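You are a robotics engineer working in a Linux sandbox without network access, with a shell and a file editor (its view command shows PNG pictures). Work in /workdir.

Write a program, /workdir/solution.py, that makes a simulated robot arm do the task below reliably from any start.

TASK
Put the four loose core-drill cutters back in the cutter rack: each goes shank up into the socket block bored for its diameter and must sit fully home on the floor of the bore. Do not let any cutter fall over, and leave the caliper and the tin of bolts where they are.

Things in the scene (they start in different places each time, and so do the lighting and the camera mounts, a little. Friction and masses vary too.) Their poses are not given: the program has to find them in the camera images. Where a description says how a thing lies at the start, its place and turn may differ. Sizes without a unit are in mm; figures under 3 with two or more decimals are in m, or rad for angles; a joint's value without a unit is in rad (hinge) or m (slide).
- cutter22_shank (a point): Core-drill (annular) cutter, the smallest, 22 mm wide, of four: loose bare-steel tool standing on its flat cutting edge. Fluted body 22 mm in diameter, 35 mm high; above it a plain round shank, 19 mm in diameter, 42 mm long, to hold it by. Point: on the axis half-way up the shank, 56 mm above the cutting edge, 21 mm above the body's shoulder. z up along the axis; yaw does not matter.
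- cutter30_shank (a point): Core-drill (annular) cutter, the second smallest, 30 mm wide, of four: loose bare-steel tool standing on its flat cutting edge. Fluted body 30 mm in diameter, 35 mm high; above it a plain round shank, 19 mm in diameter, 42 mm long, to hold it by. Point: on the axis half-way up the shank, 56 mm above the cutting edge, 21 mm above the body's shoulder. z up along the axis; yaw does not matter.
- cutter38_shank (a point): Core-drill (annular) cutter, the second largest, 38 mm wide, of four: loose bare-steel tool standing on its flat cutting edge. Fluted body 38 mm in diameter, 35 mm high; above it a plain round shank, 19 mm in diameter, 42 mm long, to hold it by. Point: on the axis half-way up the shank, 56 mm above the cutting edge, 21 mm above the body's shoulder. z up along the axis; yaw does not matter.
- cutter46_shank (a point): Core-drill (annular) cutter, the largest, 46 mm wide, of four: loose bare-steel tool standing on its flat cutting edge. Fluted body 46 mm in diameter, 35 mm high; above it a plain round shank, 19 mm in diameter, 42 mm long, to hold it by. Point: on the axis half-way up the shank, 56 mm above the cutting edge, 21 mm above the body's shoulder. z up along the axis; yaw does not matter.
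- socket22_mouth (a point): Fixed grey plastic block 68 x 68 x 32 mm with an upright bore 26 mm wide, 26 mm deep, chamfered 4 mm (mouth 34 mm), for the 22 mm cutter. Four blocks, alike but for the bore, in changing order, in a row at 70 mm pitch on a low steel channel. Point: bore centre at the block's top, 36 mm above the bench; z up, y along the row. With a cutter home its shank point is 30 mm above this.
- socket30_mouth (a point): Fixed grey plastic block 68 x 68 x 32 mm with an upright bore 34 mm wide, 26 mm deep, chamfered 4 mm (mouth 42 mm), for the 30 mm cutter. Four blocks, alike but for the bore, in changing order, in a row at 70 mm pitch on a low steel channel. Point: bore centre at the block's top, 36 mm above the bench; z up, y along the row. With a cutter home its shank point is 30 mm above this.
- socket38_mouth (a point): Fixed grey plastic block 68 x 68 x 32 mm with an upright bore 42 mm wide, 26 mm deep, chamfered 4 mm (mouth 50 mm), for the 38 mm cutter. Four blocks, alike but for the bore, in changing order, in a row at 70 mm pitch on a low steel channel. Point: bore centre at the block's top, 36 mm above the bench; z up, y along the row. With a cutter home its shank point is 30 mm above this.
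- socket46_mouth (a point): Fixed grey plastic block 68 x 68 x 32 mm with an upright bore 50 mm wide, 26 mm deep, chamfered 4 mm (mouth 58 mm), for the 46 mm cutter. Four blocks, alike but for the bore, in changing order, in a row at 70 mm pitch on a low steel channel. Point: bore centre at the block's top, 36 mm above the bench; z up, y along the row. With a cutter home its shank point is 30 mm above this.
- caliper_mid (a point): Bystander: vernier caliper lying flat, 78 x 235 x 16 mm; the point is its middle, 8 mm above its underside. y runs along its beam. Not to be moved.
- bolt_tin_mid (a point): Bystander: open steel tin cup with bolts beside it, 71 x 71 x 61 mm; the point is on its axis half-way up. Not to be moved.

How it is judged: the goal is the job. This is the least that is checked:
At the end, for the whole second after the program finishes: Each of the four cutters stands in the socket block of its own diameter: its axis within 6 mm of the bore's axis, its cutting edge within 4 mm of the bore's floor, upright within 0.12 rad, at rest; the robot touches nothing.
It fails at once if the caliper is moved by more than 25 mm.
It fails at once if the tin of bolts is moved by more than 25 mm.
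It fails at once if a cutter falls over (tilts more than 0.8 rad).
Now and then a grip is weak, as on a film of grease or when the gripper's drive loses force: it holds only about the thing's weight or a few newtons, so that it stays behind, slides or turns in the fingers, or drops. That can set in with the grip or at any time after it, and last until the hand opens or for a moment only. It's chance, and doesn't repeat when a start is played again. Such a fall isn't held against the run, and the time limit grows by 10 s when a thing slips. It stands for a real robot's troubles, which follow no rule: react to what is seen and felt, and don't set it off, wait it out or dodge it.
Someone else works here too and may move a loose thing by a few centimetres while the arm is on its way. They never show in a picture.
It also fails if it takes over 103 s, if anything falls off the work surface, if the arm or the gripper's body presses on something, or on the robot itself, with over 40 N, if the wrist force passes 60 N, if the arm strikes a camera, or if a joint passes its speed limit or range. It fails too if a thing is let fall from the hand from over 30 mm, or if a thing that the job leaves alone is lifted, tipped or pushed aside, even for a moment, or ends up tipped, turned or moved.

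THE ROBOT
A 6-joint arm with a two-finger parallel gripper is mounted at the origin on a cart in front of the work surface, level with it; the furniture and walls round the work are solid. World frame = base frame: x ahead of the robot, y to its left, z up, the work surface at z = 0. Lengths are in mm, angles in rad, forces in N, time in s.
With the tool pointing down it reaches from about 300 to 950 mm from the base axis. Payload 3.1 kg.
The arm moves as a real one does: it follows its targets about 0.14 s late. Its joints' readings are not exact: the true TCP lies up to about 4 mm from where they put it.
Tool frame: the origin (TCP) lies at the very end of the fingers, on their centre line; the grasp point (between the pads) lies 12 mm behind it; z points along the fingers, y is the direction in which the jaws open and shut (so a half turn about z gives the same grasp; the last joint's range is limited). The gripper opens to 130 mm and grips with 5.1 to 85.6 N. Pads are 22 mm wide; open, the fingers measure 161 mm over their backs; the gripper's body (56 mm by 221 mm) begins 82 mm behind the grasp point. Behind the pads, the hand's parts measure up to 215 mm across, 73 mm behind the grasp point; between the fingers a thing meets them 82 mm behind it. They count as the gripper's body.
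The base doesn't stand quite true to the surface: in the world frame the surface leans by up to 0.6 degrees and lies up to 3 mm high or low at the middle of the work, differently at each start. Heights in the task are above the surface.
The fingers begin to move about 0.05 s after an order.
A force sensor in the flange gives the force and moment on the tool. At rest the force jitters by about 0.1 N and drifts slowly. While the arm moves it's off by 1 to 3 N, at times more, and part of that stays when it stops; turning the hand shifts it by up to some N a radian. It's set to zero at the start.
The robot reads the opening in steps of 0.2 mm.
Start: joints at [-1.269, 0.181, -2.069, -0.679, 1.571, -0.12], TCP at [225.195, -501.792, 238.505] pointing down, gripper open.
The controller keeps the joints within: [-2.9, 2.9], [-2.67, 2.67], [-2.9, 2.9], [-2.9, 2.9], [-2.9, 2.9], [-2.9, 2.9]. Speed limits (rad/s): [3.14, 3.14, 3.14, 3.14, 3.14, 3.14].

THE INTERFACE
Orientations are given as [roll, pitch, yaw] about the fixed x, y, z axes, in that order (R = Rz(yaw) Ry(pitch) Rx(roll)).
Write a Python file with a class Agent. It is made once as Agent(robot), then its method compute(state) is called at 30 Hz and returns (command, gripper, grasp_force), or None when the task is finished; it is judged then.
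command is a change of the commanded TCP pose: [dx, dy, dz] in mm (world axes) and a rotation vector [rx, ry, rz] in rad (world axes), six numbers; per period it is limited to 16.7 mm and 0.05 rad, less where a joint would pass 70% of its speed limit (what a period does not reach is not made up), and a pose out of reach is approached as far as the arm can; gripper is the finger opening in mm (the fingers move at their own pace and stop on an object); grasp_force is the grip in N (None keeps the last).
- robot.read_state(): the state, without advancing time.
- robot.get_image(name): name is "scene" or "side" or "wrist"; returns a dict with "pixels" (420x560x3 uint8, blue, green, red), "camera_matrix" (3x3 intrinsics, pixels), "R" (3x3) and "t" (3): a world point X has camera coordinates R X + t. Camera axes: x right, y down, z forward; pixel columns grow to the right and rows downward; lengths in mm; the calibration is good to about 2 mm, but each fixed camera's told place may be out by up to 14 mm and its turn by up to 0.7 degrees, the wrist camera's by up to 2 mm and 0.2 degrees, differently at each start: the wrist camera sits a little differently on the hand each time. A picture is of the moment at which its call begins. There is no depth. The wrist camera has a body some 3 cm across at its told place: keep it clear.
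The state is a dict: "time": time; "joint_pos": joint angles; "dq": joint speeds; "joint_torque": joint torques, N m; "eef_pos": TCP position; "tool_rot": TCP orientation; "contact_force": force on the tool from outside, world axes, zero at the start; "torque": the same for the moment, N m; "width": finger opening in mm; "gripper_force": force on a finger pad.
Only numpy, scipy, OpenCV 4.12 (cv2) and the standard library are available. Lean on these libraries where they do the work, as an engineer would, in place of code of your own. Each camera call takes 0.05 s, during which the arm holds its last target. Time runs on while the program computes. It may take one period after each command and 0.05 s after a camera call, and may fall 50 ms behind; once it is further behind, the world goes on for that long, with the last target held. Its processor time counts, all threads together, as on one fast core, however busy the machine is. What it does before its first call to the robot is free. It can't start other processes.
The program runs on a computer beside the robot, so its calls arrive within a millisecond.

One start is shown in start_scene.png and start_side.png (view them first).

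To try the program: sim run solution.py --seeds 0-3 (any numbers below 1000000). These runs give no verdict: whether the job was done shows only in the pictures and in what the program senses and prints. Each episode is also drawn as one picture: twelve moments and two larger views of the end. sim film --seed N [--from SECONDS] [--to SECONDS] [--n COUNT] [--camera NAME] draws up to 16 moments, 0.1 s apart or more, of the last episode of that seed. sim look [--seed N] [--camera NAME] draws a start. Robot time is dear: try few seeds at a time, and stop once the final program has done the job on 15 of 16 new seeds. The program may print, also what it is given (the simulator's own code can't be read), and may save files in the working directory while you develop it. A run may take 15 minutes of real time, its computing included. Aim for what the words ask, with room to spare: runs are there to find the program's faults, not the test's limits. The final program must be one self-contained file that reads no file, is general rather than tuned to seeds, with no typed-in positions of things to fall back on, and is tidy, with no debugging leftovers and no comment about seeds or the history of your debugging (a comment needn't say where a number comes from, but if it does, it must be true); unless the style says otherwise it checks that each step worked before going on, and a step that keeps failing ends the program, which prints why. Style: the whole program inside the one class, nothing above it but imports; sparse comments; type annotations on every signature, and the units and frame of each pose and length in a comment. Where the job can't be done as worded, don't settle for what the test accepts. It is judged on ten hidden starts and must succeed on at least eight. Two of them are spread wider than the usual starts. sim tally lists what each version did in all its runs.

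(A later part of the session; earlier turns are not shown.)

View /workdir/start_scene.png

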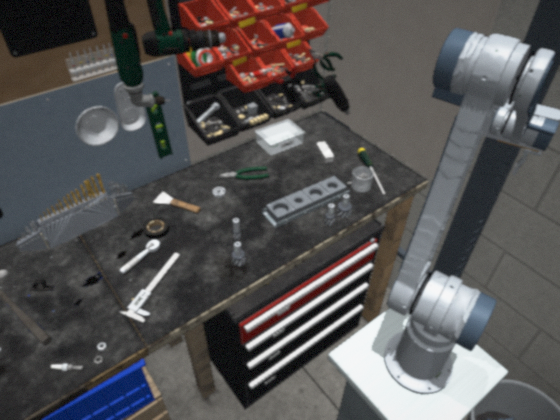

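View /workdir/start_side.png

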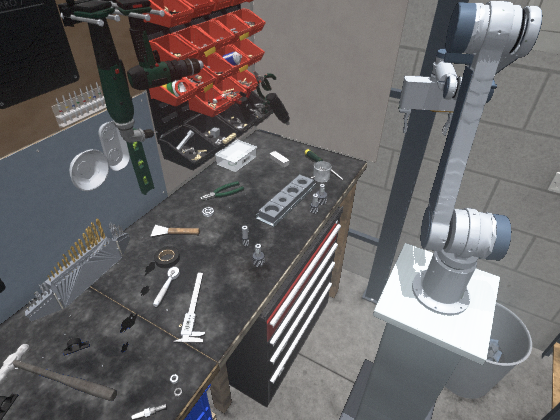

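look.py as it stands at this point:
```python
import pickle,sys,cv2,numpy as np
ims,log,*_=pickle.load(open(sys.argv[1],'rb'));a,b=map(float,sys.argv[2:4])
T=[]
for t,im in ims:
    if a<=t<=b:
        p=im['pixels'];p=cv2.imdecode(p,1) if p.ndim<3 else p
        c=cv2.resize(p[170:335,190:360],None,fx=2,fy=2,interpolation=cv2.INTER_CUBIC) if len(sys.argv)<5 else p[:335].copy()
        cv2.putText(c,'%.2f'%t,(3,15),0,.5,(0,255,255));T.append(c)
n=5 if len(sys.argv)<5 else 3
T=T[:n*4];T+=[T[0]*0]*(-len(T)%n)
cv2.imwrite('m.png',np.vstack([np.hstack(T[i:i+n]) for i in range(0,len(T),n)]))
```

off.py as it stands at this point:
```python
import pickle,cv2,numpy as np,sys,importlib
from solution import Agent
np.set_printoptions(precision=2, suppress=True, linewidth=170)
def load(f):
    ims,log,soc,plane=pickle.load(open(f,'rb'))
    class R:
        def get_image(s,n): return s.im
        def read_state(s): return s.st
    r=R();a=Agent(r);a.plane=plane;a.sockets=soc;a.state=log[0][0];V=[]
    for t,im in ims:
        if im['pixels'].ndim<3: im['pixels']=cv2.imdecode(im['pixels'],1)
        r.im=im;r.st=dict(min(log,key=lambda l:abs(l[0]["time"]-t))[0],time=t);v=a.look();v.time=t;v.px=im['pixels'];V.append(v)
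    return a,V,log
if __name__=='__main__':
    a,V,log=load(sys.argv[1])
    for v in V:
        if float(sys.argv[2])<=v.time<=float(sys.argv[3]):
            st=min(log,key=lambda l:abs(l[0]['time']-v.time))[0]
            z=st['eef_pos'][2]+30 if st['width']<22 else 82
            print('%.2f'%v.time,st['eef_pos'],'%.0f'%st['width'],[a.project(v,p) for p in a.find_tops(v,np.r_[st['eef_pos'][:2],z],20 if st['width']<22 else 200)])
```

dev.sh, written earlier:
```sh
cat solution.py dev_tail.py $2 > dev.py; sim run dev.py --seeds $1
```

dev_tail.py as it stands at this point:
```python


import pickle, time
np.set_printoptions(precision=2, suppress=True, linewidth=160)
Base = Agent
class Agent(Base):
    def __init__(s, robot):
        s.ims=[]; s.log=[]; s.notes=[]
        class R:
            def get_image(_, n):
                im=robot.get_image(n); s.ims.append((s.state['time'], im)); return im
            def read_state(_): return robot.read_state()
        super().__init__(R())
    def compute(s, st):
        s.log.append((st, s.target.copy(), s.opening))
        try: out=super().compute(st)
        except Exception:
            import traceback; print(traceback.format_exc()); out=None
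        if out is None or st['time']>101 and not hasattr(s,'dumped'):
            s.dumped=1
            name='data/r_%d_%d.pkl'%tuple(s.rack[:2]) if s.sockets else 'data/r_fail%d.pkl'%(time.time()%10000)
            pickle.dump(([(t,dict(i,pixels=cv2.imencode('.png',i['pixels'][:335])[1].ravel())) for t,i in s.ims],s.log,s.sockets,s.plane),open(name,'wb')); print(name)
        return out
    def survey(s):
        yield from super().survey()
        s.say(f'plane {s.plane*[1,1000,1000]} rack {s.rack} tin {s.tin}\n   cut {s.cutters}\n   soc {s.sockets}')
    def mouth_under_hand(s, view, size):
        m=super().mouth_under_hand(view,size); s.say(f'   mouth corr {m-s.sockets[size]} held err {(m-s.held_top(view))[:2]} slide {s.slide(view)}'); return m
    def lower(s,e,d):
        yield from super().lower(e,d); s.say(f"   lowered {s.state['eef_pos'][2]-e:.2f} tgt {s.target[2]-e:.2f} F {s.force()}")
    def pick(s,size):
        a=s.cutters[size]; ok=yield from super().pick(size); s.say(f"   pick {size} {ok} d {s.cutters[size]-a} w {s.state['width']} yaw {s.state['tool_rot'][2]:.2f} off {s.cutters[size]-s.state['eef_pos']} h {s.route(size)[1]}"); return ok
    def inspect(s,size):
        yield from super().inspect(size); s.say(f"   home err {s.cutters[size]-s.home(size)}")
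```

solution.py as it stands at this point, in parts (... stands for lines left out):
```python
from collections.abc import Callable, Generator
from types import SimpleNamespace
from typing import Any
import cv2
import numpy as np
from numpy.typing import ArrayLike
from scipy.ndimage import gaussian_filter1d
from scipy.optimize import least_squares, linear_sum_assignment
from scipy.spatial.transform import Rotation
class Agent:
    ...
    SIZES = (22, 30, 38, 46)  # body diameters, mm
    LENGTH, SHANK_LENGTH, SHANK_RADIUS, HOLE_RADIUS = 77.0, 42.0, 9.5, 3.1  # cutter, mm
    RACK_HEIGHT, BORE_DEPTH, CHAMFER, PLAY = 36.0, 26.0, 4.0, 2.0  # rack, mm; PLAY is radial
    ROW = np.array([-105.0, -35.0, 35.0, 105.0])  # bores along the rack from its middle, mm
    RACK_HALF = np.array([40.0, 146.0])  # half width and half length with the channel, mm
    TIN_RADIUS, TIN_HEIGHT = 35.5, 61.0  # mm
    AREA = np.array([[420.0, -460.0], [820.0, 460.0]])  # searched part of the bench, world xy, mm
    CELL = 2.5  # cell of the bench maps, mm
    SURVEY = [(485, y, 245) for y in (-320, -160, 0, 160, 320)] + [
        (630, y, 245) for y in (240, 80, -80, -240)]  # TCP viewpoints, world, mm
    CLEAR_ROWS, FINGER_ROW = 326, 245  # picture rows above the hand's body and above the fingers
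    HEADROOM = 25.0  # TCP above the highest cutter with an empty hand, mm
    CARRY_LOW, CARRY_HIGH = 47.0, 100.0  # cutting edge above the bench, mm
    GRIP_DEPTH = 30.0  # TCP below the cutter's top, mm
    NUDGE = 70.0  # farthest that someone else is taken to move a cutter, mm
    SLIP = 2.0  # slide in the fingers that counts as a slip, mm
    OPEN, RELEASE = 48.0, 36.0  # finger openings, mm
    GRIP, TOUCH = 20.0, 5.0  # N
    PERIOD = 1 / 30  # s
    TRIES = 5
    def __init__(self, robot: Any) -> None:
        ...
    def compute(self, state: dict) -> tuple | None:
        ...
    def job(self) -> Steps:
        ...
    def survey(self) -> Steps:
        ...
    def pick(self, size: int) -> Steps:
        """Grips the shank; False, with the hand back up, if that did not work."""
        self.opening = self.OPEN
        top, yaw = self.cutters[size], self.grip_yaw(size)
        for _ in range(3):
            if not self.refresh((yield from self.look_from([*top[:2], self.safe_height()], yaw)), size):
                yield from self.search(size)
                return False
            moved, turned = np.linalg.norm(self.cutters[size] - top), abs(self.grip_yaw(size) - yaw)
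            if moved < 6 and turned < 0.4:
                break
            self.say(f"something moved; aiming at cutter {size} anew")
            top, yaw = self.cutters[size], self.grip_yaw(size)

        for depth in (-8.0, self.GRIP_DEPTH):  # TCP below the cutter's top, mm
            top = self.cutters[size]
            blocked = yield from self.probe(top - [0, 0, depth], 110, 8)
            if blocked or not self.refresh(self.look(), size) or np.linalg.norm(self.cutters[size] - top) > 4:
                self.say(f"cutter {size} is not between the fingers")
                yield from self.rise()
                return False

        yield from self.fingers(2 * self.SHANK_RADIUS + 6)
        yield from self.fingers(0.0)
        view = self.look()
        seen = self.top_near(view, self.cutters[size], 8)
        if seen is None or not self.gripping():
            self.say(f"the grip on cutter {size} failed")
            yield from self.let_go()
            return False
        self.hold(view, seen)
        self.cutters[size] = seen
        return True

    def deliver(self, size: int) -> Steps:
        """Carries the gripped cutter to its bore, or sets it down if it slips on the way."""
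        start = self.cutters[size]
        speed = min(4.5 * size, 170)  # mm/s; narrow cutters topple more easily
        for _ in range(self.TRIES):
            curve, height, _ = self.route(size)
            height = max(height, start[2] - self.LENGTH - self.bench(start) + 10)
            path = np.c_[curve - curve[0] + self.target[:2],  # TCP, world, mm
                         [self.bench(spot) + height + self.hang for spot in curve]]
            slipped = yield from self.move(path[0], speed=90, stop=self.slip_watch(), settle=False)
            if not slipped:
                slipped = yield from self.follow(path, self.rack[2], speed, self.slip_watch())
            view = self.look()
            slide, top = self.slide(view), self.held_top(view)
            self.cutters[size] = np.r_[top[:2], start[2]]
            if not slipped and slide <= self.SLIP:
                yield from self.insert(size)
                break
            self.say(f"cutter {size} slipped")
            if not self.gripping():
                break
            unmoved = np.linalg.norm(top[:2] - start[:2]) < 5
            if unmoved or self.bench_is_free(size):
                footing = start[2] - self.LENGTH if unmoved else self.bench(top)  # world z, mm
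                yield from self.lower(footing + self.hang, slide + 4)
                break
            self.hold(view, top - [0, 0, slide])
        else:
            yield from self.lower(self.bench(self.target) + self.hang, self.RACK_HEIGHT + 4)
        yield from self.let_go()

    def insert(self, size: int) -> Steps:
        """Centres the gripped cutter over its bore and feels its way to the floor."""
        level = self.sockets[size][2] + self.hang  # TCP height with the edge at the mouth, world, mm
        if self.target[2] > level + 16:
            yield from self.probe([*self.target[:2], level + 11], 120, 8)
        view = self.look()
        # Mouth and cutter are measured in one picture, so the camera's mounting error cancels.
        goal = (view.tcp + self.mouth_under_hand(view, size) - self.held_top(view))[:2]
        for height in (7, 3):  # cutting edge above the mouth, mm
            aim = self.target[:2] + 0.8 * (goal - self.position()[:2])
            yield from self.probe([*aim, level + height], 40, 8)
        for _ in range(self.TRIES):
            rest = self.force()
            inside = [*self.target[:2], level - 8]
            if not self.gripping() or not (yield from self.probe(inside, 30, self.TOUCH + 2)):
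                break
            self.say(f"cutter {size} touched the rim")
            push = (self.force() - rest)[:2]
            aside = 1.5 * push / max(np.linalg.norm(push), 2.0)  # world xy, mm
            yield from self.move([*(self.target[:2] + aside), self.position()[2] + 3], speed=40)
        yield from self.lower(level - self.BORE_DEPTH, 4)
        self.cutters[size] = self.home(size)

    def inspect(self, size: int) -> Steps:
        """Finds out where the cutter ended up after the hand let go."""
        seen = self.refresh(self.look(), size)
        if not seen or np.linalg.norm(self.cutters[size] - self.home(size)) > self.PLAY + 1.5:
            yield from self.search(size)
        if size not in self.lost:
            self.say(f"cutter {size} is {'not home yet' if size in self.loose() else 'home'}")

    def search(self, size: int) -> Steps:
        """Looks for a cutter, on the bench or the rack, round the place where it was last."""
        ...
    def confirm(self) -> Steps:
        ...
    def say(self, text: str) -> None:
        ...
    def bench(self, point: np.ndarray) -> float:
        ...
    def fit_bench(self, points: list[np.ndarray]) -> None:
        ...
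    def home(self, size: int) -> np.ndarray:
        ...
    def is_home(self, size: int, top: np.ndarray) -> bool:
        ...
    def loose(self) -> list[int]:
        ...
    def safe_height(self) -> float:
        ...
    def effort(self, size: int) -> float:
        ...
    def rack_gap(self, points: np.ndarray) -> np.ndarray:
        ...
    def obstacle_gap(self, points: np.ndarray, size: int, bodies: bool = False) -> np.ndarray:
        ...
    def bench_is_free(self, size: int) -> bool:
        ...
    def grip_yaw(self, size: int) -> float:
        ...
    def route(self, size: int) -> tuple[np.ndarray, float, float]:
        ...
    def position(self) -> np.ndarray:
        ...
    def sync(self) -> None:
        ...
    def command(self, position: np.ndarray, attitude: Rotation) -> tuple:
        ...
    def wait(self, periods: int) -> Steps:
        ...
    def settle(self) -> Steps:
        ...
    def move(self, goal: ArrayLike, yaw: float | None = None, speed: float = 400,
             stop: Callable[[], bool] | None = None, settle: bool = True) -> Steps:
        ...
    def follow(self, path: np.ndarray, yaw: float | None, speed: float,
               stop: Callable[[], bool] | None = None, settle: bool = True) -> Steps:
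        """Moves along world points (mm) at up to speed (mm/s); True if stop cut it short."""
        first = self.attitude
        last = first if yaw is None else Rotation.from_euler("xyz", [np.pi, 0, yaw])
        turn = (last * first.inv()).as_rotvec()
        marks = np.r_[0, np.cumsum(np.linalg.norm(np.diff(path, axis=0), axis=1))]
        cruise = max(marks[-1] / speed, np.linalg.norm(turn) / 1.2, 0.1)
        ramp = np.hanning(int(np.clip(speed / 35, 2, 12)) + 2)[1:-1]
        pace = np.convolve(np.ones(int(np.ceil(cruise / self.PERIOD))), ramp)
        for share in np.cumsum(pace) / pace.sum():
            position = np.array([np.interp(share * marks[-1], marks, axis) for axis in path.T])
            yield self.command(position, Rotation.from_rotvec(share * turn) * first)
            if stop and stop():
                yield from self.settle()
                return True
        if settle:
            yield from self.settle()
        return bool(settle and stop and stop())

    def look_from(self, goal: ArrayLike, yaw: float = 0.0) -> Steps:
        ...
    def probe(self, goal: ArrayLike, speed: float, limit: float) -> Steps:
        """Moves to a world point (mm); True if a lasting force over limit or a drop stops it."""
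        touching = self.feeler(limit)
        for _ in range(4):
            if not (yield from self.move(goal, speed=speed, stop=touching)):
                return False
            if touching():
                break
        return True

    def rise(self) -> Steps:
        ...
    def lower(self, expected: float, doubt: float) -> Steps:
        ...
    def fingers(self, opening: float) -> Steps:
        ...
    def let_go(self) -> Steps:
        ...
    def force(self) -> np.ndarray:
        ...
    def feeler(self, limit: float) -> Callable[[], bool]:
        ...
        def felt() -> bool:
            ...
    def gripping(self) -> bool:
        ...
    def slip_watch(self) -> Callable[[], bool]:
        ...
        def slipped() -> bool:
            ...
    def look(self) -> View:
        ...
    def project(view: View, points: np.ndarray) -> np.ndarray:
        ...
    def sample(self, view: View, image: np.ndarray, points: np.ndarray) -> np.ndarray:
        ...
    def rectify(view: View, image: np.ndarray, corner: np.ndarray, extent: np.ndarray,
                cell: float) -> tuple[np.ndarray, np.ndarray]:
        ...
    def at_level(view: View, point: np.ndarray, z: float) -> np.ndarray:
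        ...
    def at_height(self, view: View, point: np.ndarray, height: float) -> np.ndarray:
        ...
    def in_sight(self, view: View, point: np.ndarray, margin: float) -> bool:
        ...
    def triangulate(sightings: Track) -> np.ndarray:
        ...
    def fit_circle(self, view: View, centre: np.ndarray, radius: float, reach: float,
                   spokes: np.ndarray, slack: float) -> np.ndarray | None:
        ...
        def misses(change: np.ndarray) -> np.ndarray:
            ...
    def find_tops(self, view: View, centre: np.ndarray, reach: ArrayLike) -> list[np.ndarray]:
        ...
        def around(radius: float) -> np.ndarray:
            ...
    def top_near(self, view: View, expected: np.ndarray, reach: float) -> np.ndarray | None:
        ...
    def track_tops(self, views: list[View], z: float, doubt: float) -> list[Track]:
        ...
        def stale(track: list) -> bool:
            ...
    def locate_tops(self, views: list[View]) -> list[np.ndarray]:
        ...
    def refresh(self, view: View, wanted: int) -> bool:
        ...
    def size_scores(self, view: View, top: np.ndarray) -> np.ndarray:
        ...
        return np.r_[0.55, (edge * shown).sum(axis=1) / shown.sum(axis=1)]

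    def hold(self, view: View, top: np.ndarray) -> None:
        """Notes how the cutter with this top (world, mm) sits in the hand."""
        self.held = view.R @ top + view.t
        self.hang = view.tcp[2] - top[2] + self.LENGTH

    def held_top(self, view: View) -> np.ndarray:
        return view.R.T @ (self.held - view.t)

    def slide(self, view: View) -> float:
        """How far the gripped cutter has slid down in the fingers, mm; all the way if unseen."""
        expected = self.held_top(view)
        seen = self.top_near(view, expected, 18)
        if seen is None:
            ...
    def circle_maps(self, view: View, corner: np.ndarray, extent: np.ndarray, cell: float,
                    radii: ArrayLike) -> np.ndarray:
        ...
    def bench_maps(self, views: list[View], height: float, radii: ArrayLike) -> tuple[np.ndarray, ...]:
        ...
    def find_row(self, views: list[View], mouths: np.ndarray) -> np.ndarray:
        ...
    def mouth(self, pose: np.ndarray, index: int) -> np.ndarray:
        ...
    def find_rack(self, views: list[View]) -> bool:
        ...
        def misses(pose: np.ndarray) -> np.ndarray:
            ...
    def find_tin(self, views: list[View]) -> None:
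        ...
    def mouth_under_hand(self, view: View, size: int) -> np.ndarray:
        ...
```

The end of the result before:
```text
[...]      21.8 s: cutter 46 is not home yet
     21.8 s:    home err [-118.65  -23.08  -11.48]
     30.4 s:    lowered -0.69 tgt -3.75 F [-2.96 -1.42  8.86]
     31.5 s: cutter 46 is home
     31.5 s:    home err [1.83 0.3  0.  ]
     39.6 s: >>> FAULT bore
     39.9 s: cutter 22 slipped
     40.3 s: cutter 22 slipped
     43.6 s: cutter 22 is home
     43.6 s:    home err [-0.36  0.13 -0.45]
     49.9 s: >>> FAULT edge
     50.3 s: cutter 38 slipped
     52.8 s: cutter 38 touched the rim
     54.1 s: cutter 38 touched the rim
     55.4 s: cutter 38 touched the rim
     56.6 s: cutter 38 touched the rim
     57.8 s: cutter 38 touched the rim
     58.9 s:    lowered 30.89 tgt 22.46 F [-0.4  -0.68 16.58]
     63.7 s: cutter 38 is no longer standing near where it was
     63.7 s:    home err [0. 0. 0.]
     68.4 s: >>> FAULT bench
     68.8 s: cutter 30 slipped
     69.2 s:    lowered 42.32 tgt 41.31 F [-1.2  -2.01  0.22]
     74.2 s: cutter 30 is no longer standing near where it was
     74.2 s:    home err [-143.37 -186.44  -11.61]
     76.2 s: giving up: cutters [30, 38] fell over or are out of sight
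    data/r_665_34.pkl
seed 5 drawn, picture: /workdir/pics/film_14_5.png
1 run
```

```bash
cd /workdir; python3 look.py data/r_665_34.pkl 49.6 62 ; cp m.png m1.png; python3 look.py data/r_665_34.pkl 68.1 72.5 full; python3 - <<'E'
from off import *
a,V,log=load('data/r_665_34.pkl')
for st,tg,o in log:
    if 68.2<st['time']<69.3 or 49.8<st['time']<50.6: print('%.2f'%st['time'],tg,st['eef_pos'],st['contact_force'],o,'%.1f %.1f'%(st['width'],st['gripper_force']))
E
```

View /workdir/m1.png

View /workdir/m.png

```text
49.82 [624.3  -39.87  94.68] [611.51 -23.51  94.76] [-1.38 -1.66 -1.92] 0.0 18.4 20.0
49.90 [628.11 -44.03  94.67] [619.34 -32.29  94.94] [ 0.16 -1.63 -3.32] 0.0 18.4 20.0
49.93 [632.06 -48.06  94.67] [621.54 -36.33  95.04] [-1.19 -1.95 -1.52] 0.0 18.4 20.0
49.97 [636.15 -51.94  94.67] [623.72 -40.12  94.95] [-2.48 -2.86 -0.79] 0.0 19.1 0.2
50.00 [636.15 -51.94  94.67] [626.78 -43.3   95.21] [-1.68 -1.86  0.41] 0.0 19.9 0.0
50.03 [636.15 -51.94  94.67] [630.01 -46.69  95.48] [-0.84 -1.84 -0.26] 0.0 20.2 0.0
50.07 [636.15 -51.94  94.67] [632.76 -48.73  95.66] [-0.23 -2.03  1.16] 0.0 20.4 0.4
50.10 [636.15 -51.94  94.67] [634.4  -50.69  95.72] [-0.68 -1.32  0.6 ] 0.0 20.4 0.0
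50.13 [636.15 -51.94  94.67] [635.34 -52.22  95.67] [-0.98 -1.91  0.09] 0.0 20.5 0.0
50.17 [636.15 -51.94  94.67] [635.85 -53.07  95.57] [-1.28 -1.84  0.77] 0.0 20.5 0.0
50.20 [636.15 -51.94  94.67] [636.16 -53.14  95.43] [-1.55 -1.99  0.63] 0.0 20.5 0.0
50.23 [636.15 -51.94  94.67] [636.32 -53.08  95.31] [-1.49 -1.82  0.62] 0.0 20.5 0.0
50.27 [636.15 -51.94  94.67] [636.41 -52.97  95.24] [-1.48 -2.12  0.31] 0.0 20.5 0.0
50.30 [636.15 -51.94  94.67] [636.48 -52.76  95.19] [-1.66 -1.96  0.64] 0.0 20.5 0.0
50.38 [636.15 -51.94  95.24] [636.6  -51.92  95.12] [-1.45 -1.8   0.79] 0.0 20.5 0.0
50.42 [636.15 -51.94  96.4 ] [636.58 -51.78  95.13] [-1.85 -5.2   1.26] 0.0 19.4 0.5
50.45 [636.15 -51.94  97.55] [636.71 -50.8   95.08] [-1.4  -1.65  1.53] 0.0 18.4 20.0
50.53 [636.15 -51.94  98.13] [636.53 -50.39  95.09] [-0.55 -1.82 -0.54] 0.0 18.4 20.0
50.57 [636.77 -52.31  98.13] [636.22 -50.4   95.09] [-0.76 -2.13 -1.89] 0.0 18.4 20.0
68.22 [ 515.89 -211.52   93.56] [ 516.17 -225.37   94.05] [-0.89 -2.35 -1.45] 0.0 18.4 20.0
68.25 [ 516.21 -207.08   93.58] [ 516.74 -220.91   93.81] [ 0.34  1.43 -1.61] 0.0 18.4 20.0
68.28 [ 516.64 -202.65   93.6 ] [ 516.47 -218.18   93.74] [-1.11 -2.89 -1.15] 0.0 18.4 20.0
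68.32 [ 517.09 -198.22   93.62] [ 516.25 -215.28   93.76] [-1.86 -4.77 -1.1 ] 0.0 18.4 20.0
68.40 [ 517.61 -193.8    93.64] [ 516.87 -205.96   93.76] [-1.65 -1.96 -0.67] 0.0 18.4 20.0
68.43 [ 518.18 -189.38   93.66] [ 517.4  -202.31   93.77] [-0.28 -1.66 -1.97] 0.0 18.4 20.0
68.47 [ 518.79 -184.97   93.68] [ 518.14 -198.49   93.81] [-0.37  0.19 -1.07] 0.0 19.1 0.9
68.50 [ 518.79 -184.97   93.68] [ 518.33 -195.94   94.  ] [-1.88 -2.36 -0.13] 0.0 19.9 0.0
68.53 [ 518.79 -184.97   93.68] [ 518.56 -193.29   94.21] [-2.62 -3.51  0.55] 0.0 20.2 0.0
68.57 [ 518.79 -184.97   93.68] [ 519.46 -189.41   94.26] [-2.17 -1.04  0.05] 0.0 20.4 0.0
68.60 [ 518.79 -184.97   93.68] [ 519.72 -187.25   94.24] [-1.    0.59 -0.03] 0.0 20.4 0.0
68.63 [ 518.79 -184.97   93.68] [ 519.74 -186.19   94.22] [-1.21 -1.88  0.02] 0.0 20.5 0.0
68.67 [ 518.79 -184.97   93.68] [ 519.76 -185.5    94.19] [-1.25 -2.04  0.73] 0.0 20.5 0.0
68.70 [ 518.79 -184.97   93.68] [ 519.73 -185.19   94.18] [-1.85 -2.03  0.63] 0.0 20.5 0.0
68.73 [ 518.79 -184.97   93.68] [ 519.67 -185.06   94.14] [-1.63 -2.27  0.64] 0.0 20.5 0.0
68.77 [ 518.79 -184.97   93.68] [ 519.61 -185.02   94.12] [-1.52 -2.58  0.56] 0.0 20.5 0.0
68.85 [ 518.79 -184.97   92.87] [ 519.47 -185.09   94.07] [-1.51 -2.6   0.85] 0.0 20.5 0.0
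68.88 [ 518.79 -184.97   91.24] [ 519.45 -185.12   94.07] [-1.52 -2.55  0.77] 0.0 20.5 0.0
68.92 [ 518.79 -184.97   89.62] [ 519.5  -185.19   94.16] [-1.21 -2.29  0.66] 0.0 19.4 0.0
68.95 [ 518.79 -184.97   87.99] [ 519.76 -185.33   94.26] [-1.34 -1.91  1.34] 0.0 14.0 0.0
68.98 [ 518.79 -184.97   87.99] [ 520.01 -185.48   93.79] [-1.1  -2.37  0.98] 0.0 7.3 0.0
69.02 [ 518.79 -184.97   87.99] [ 519.92 -185.48   92.69] [-0.96 -1.88  0.4 ] 0.0 3.7 0.0
69.05 [ 518.79 -184.97   87.99] [ 519.64 -185.35   91.5 ] [-1.67 -1.86  0.03] 0.0 1.7 0.0
69.08 [ 518.79 -184.97   87.99] [ 519.44 -185.27   90.59] [-1.67 -1.5  -0.13] 0.0 1.0 0.0
69.12 [ 518.79 -184.97   87.99] [ 519.38 -185.26   90.  ] [-1.57 -1.77  0.44] 0.0 0.5 0.0
69.15 [ 518.79 -184.97   87.99] [ 519.38 -185.27   89.61] [-1.22 -2.    0.16] 0.0 0.5 0.0
69.18 [ 518.79 -184.97   87.99] [ 519.39 -185.29   89.36] [-1.   -1.96  0.46] 0.0 0.5 0.0
69.22 [ 518.79 -184.97   87.99] [ 519.39 -185.29   89.16] [-1.06 -1.87  0.28] 0.0 0.5 0.0
69.25 [ 518.79 -184.97   87.99] [ 519.39 -185.3    89.01] [-1.2  -2.01  0.22] 0.0 0.5 0.0
69.28 [ 518.79 -184.97   87.99] [ 519.37 -185.29   88.88] [-1.08 -2.12  0.17] 36.0 0.5 0.0
```

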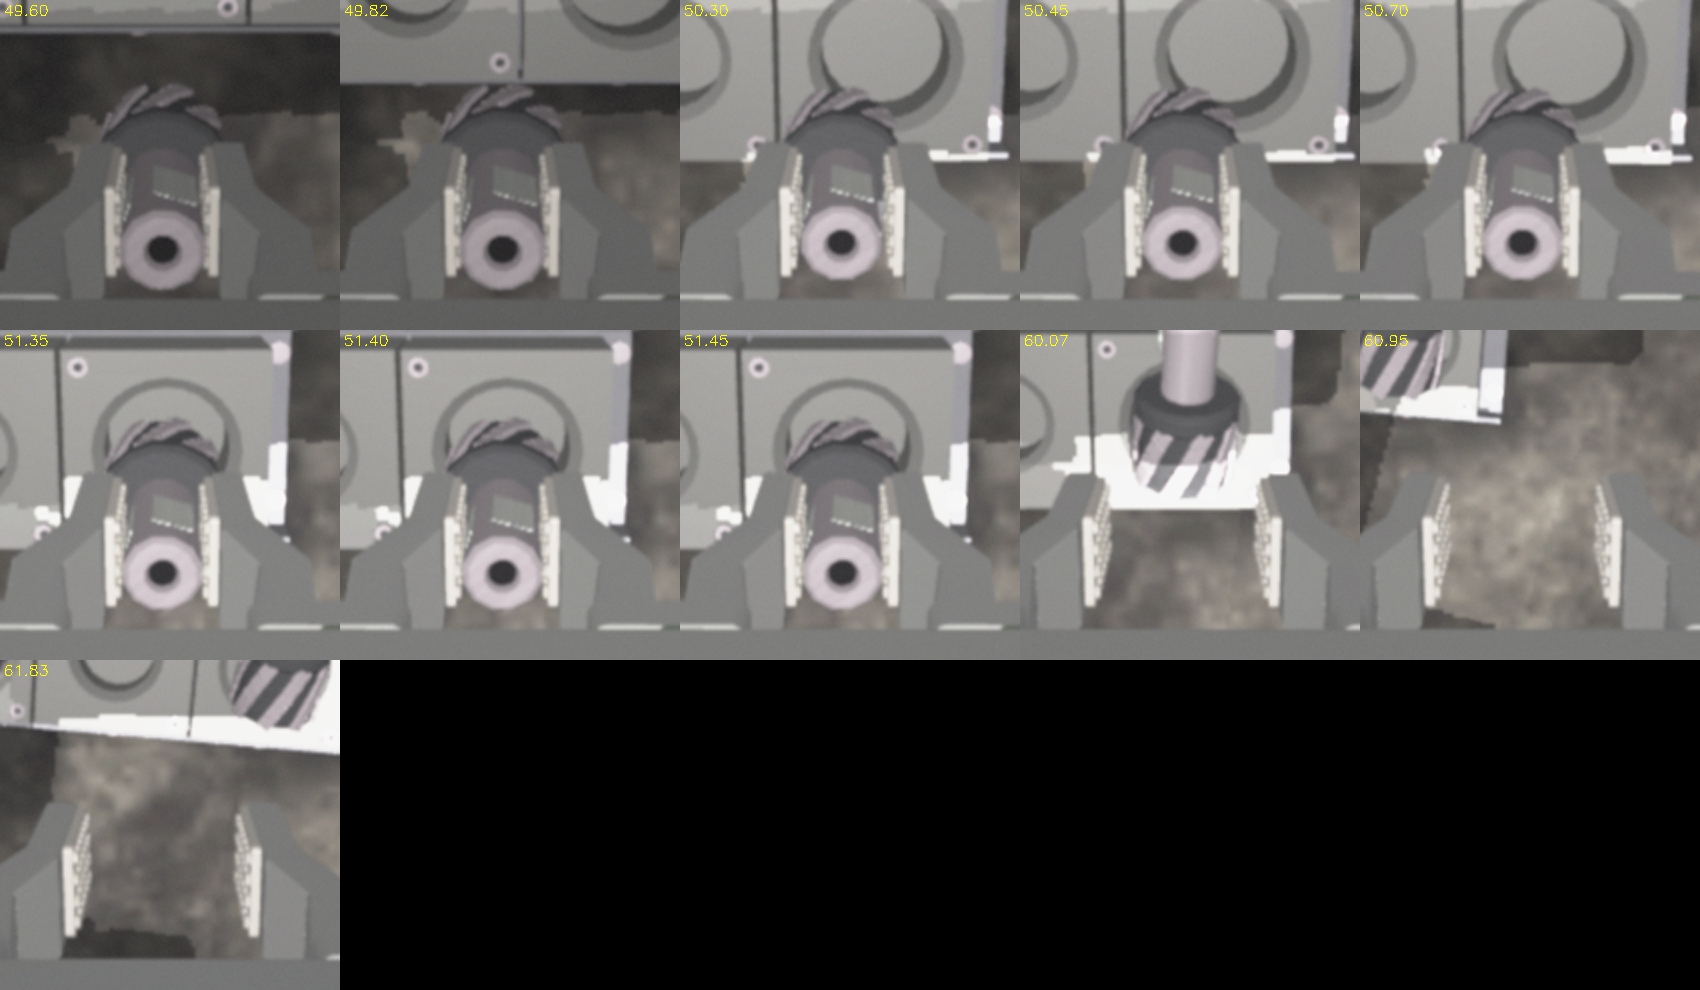

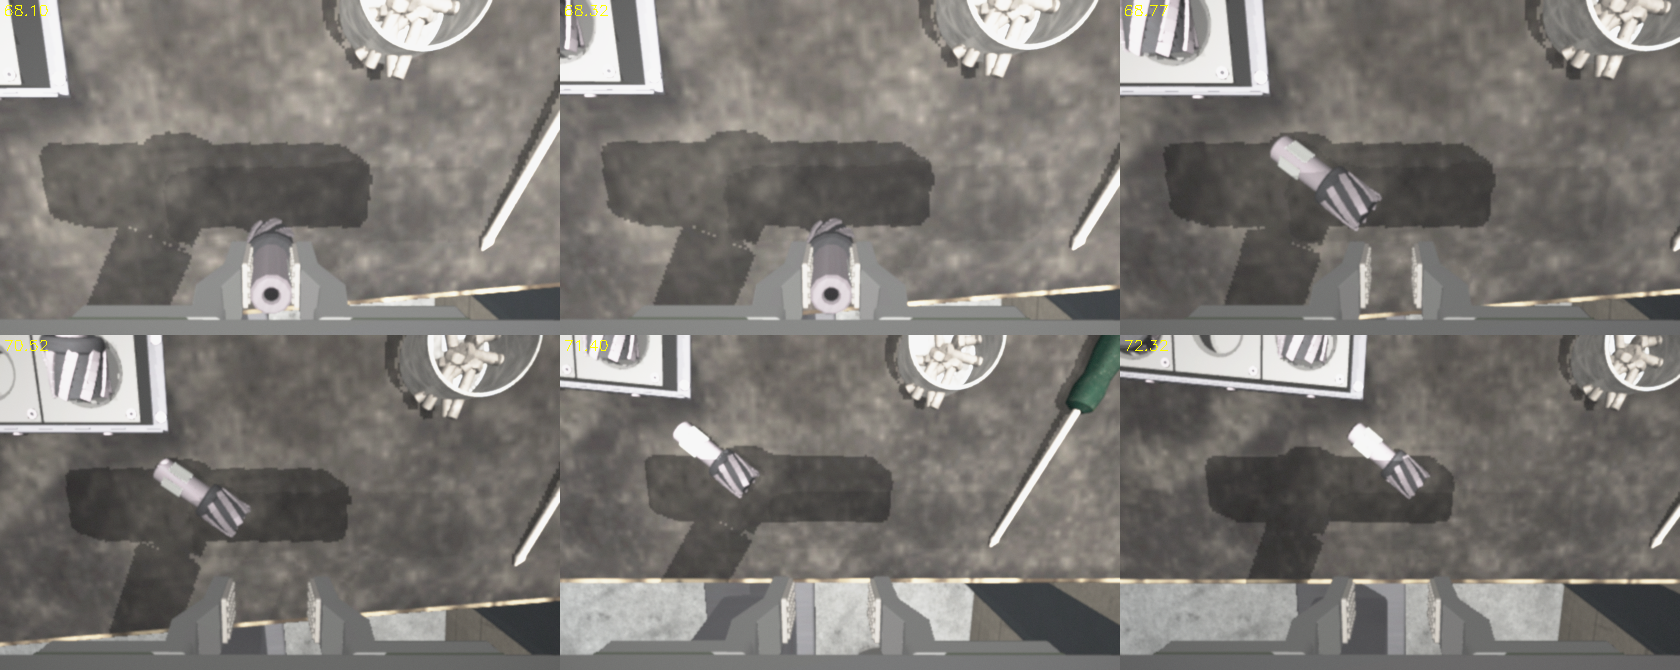

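```bash
cd /workdir; python3 - <<'E'
s=open('solution.py').read()
def rep(a,b,n=1):
    global s
    assert s.count(a)==n,(a,s.count(a))
    s=s.replace(a,b)
def block(start,end,new):
    global s
    i=s.index(start);j=s.index(end,i);s=s[:i]+new+s[j:]
block("    def deliver(","    def inspect(",'''    def deliver(self, size: int) -> Steps:
        """Carries the gripped cutter into its bore, or sets it down if that goes wrong."""
        start = self.cutters[size]
        curve, height, _ = self.route(size)
        height = max(height, start[2] - self.LENGTH - self.bench(start) + 10)
        path = np.c_[curve - curve[0] + self.target[:2],  # TCP, world, mm
                     [self.bench(spot) + height + self.hang for spot in curve]]
        speed = min(4.5 * size, 170)  # mm/s; narrow cutters topple more easily
        if ((yield from self.move(path[0], speed=90, stop=self.slip_watch(), settle=False))
                or (yield from self.follow(path, self.rack[2], speed, self.slip_watch()))
                or self.slide(self.look()) > self.SLIP):
            self.say(f"cutter {size} slipped")
            yield from self.set_down(size, path, speed)
        elif (yield from self.insert(size)):
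            self.cutters[size] = self.home(size)
        else:
            self.say(f"cutter {size} does not go in")
            yield from self.set_down(size, path, speed)
        yield from self.let_go()

    def insert(self, size: int) -> Steps:
        """Centres the gripped cutter over its bore and feels its way to the floor; False if barred."""
        level = self.sockets[size][2] + self.hang  # TCP height with the edge at the mouth, world, mm
        if self.target[2] > level + 16:
            yield from self.probe([*self.target[:2], level + 11], 120, 8)
        view = self.look()
        # Mouth and cutter are measured in one picture, so the camera's mounting error cancels.
        goal = (view.tcp + self.mouth_under_hand(view, size) - self.held_top(view))[:2]
        for height in (7, 3):  # cutting edge above the mouth, mm
            aim = self.target[:2] + 0.8 * (goal - self.position()[:2])
            yield from self.probe([*aim, level + height], 40, 8)
        for _ in range(3):
            rest = self.force()
            inside = [*self.target[:2], level - 8]
            if not self.gripping() or not (yield from self.probe(inside, 30, self.TOUCH + 2)):
                yield from self.lower(level - self.BORE_DEPTH, 4)
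                return True
            self.say(f"cutter {size} touched the rim")
            push = (self.force() - rest)[:2]
            aside = 1.5 * push / max(np.linalg.norm(push), 2.0)  # world xy, mm
            yield from self.move([*(self.target[:2] + aside), self.position()[2] + 3], speed=40)
        return False

    def set_down(self, size: int, path: np.ndarray, speed: float) -> Steps:
        """Stands the cutter on the bench below, or else goes back along the TCP's path (world, mm)."""
        start = self.cutters[size]
        self.cutters[size] = np.r_[self.held_top(self.look())[:2], start[2]]
        reached = np.linalg.norm(path[:, :2] - self.target[:2], axis=1).argmin()
        if self.gripping() and np.linalg.norm(self.cutters[size] - start) > 5 and not self.bench_is_free(size):
            way_back = path[reached::-1] + [0, 0, self.HEADROOM]
            yield from self.move([*self.target[:2], way_back[0, 2]], speed=90)
            if self.gripping():
                yield from self.follow(np.vstack([self.target, way_back]), None, speed, self.feeler(15))
        view = self.look()
        self.cutters[size] = top = np.r_[self.held_top(view)[:2], start[2]]
        footing = start[2] - self.LENGTH if np.linalg.norm(top - start) < 5 else self.bench(top)  # world z, mm
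        yield from self.lower(footing + self.hang, self.slide(view) + 8)

''')
rep("""        self.hold(view, seen)
        self.cutters[size] = seen
""","""        self.cutters[size] = seen
        self.held = view.R @ seen + view.t
        self.hang = view.tcp[2] - seen[2] + self.LENGTH
""")
block("    def hold(","    def held_top(","")
rep("""    def held_top(self, view: View) -> np.ndarray:
""","""    def held_top(self, view: View) -> np.ndarray:
        \"\"\"Where the gripped cutter's top is if it has not slipped; world, mm.\"\"\"
""")
rep("""        return bool(settle and stop and stop())
""","""        return False
""")
rep("""            if not (yield from self.move(goal, speed=speed, stop=touching)):
                return False
            if touching():
                break
        return True
""","""            cut_short = yield from self.move(goal, speed=speed, stop=touching)
            if touching() or not cut_short:
                return touching()
        return True
""")
open('solution.py','w').write(s)
E
sed -i "s/plan=\[.*\]/plan=['edge','slide','edge','top']/" fault.py; sh dev.sh 7-8 fault.py | grep -v -e '   cut' -e '   soc' -e 'pick' -e 'mouth corr'
```

```text
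seed 7: ran (76.1 s, 2.38 s of it while the program computed)
  peaks (forces smoothed over 0.04 s; joint_speed as a share of its limit): {'wrist_N': 11.1, 'joint_speed': 0.37}
  printed:
     10.7 s: plane [-0.21  6.52  4.89] rack [675.62  85.54  -0.11] tin [ 657.5 -310. ]
     18.1 s: >>> FAULT edge
     18.8 s: cutter 38 slipped
     18.9 s:    lowered 46.73 tgt 47.00 F [-1.33  1.15  0.23]
     23.8 s: cutter 38 is no longer standing near where it was
     23.8 s:    home err [-19.79   0.27 -10.81]
     29.1 s: >>> FAULT slide
     29.6 s: cutter 30 slipped
     34.1 s:    lowered 6.36 tgt 4.63 F [-4.68  1.02 11.33]
     37.2 s: cutter 30 is not home yet
     37.2 s:    home err [-150.61  -78.45  -12.8 ]
     46.0 s:    lowered -0.70 tgt -3.25 F [-3.98  0.68  9.88]
     47.2 s: cutter 30 is home
     47.2 s:    home err [2.92 0.58 0.  ]
     53.7 s: >>> FAULT edge
     54.1 s: cutter 22 slipped
     54.8 s:    lowered 71.25 tgt 71.98 F [-1.84  0.77 -1.07]
     59.7 s: cutter 22 is no longer standing near where it was
     59.7 s:    home err [-34.79 -21.73 -12.07]
     65.8 s: >>> FAULT top
     66.2 s: cutter 46 slipped
     67.0 s:    lowered 71.26 tgt 72.01 F [-1.8   1.16 -0.4 ]
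     72.3 s: cutter 46 is no longer standing near where it was
     72.3 s:    home err [ -1.    -0.09 -11.88]
     74.4 s: giving up: cutters [22, 38, 46] fell over or are out of sight
    data/r_675_85.pkl
seed 8: ran (106.31 s, 2.84 s of it while the program computed)
  peaks (forces smoothed over 0.04 s; joint_speed as a share of its limit): {'wrist_N': 11.07, 'joint_speed': 0.33}; upsets: ['cutter22 was moved 16 mm at 44.7 s']
  printed:
     11.0 s: plane [ 0.92  1.64 -1.9 ] rack [689.71 111.62   0.11] tin [ 600.  -307.5]
     18.3 s: >>> FAULT edge
     18.9 s: cutter 46 slipped
     23.0 s:    lowered 11.28 tgt 8.97 F [ 2.05  0.41 10.22]
     26.3 s: cutter 46 is not home yet
     26.3 s:    home err [-150.32  -43.18  -12.04]
     30.2 s: cutter 46 slipped
     31.2 s:    lowered 19.36 tgt 17.83 F [4.88 0.62 2.85]
     34.5 s: cutter 46 is not home yet
     34.5 s:    home err [-149.11  -42.75  -11.87]
     43.0 s:    lowered -1.69 tgt -4.25 F [3.31 0.67 7.5 ]
     44.2 s: cutter 46 is home
     44.2 s:    home err [2.8  0.48 0.  ]
     45.5 s: something moved; aiming at cutter 22 anew
     50.4 s: >>> FAULT slide
     50.8 s: cutter 22 slipped
     50.8 s:    lowered 47.53 tgt 47.00 F [ 5.03  1.06 -0.1 ]
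     54.0 s: cutter 22 is not home yet
     54.0 s:    home err [-64.15  57.29 -11.97]
     62.4 s:    lowered -2.00 tgt -5.25 F [ 3.02 -0.09 10.58]
     63.6 s: cutter 22 is home
     63.6 s:    home err [3.3  0.99 0.  ]
     70.0 s: >>> FAULT edge
     70.4 s: cutter 30 slipped
     75.3 s:    lowered 10.82 tgt 8.09 F [ 2.81  0.68 10.95]
     78.5 s: cutter 30 is not home yet
     78.5 s:    home err [-118.86 -212.91  -11.18]
     88.4 s:    lowered -1.44 tgt -4.25 F [3.5  0.35 9.02]
     89.7 s: cutter 30 is home
     89.7 s:    home err [ 2.54  1.02 -0.  ]
     96.0 s: >>> FAULT top
     96.5 s: cutter 38 slipped
     97.1 s:    lowered 71.36 tgt 72.00 F [ 4.93  0.31 -2.46]
    data/r_689_111.pkl
    102.5 s: cutter 38 is no longer standing near where it was
    102.5 s:    home err [-7.44 -4.42 -9.63]
    104.3 s: giving up: cutters [38] fell over or are out of sight
    data/r_689_111.pkl
seed 7 drawn, picture: /workdir/pics/film_16_7.png
seed 8 drawn, picture: /workdir/pics/film_16_8.png
2 run
```

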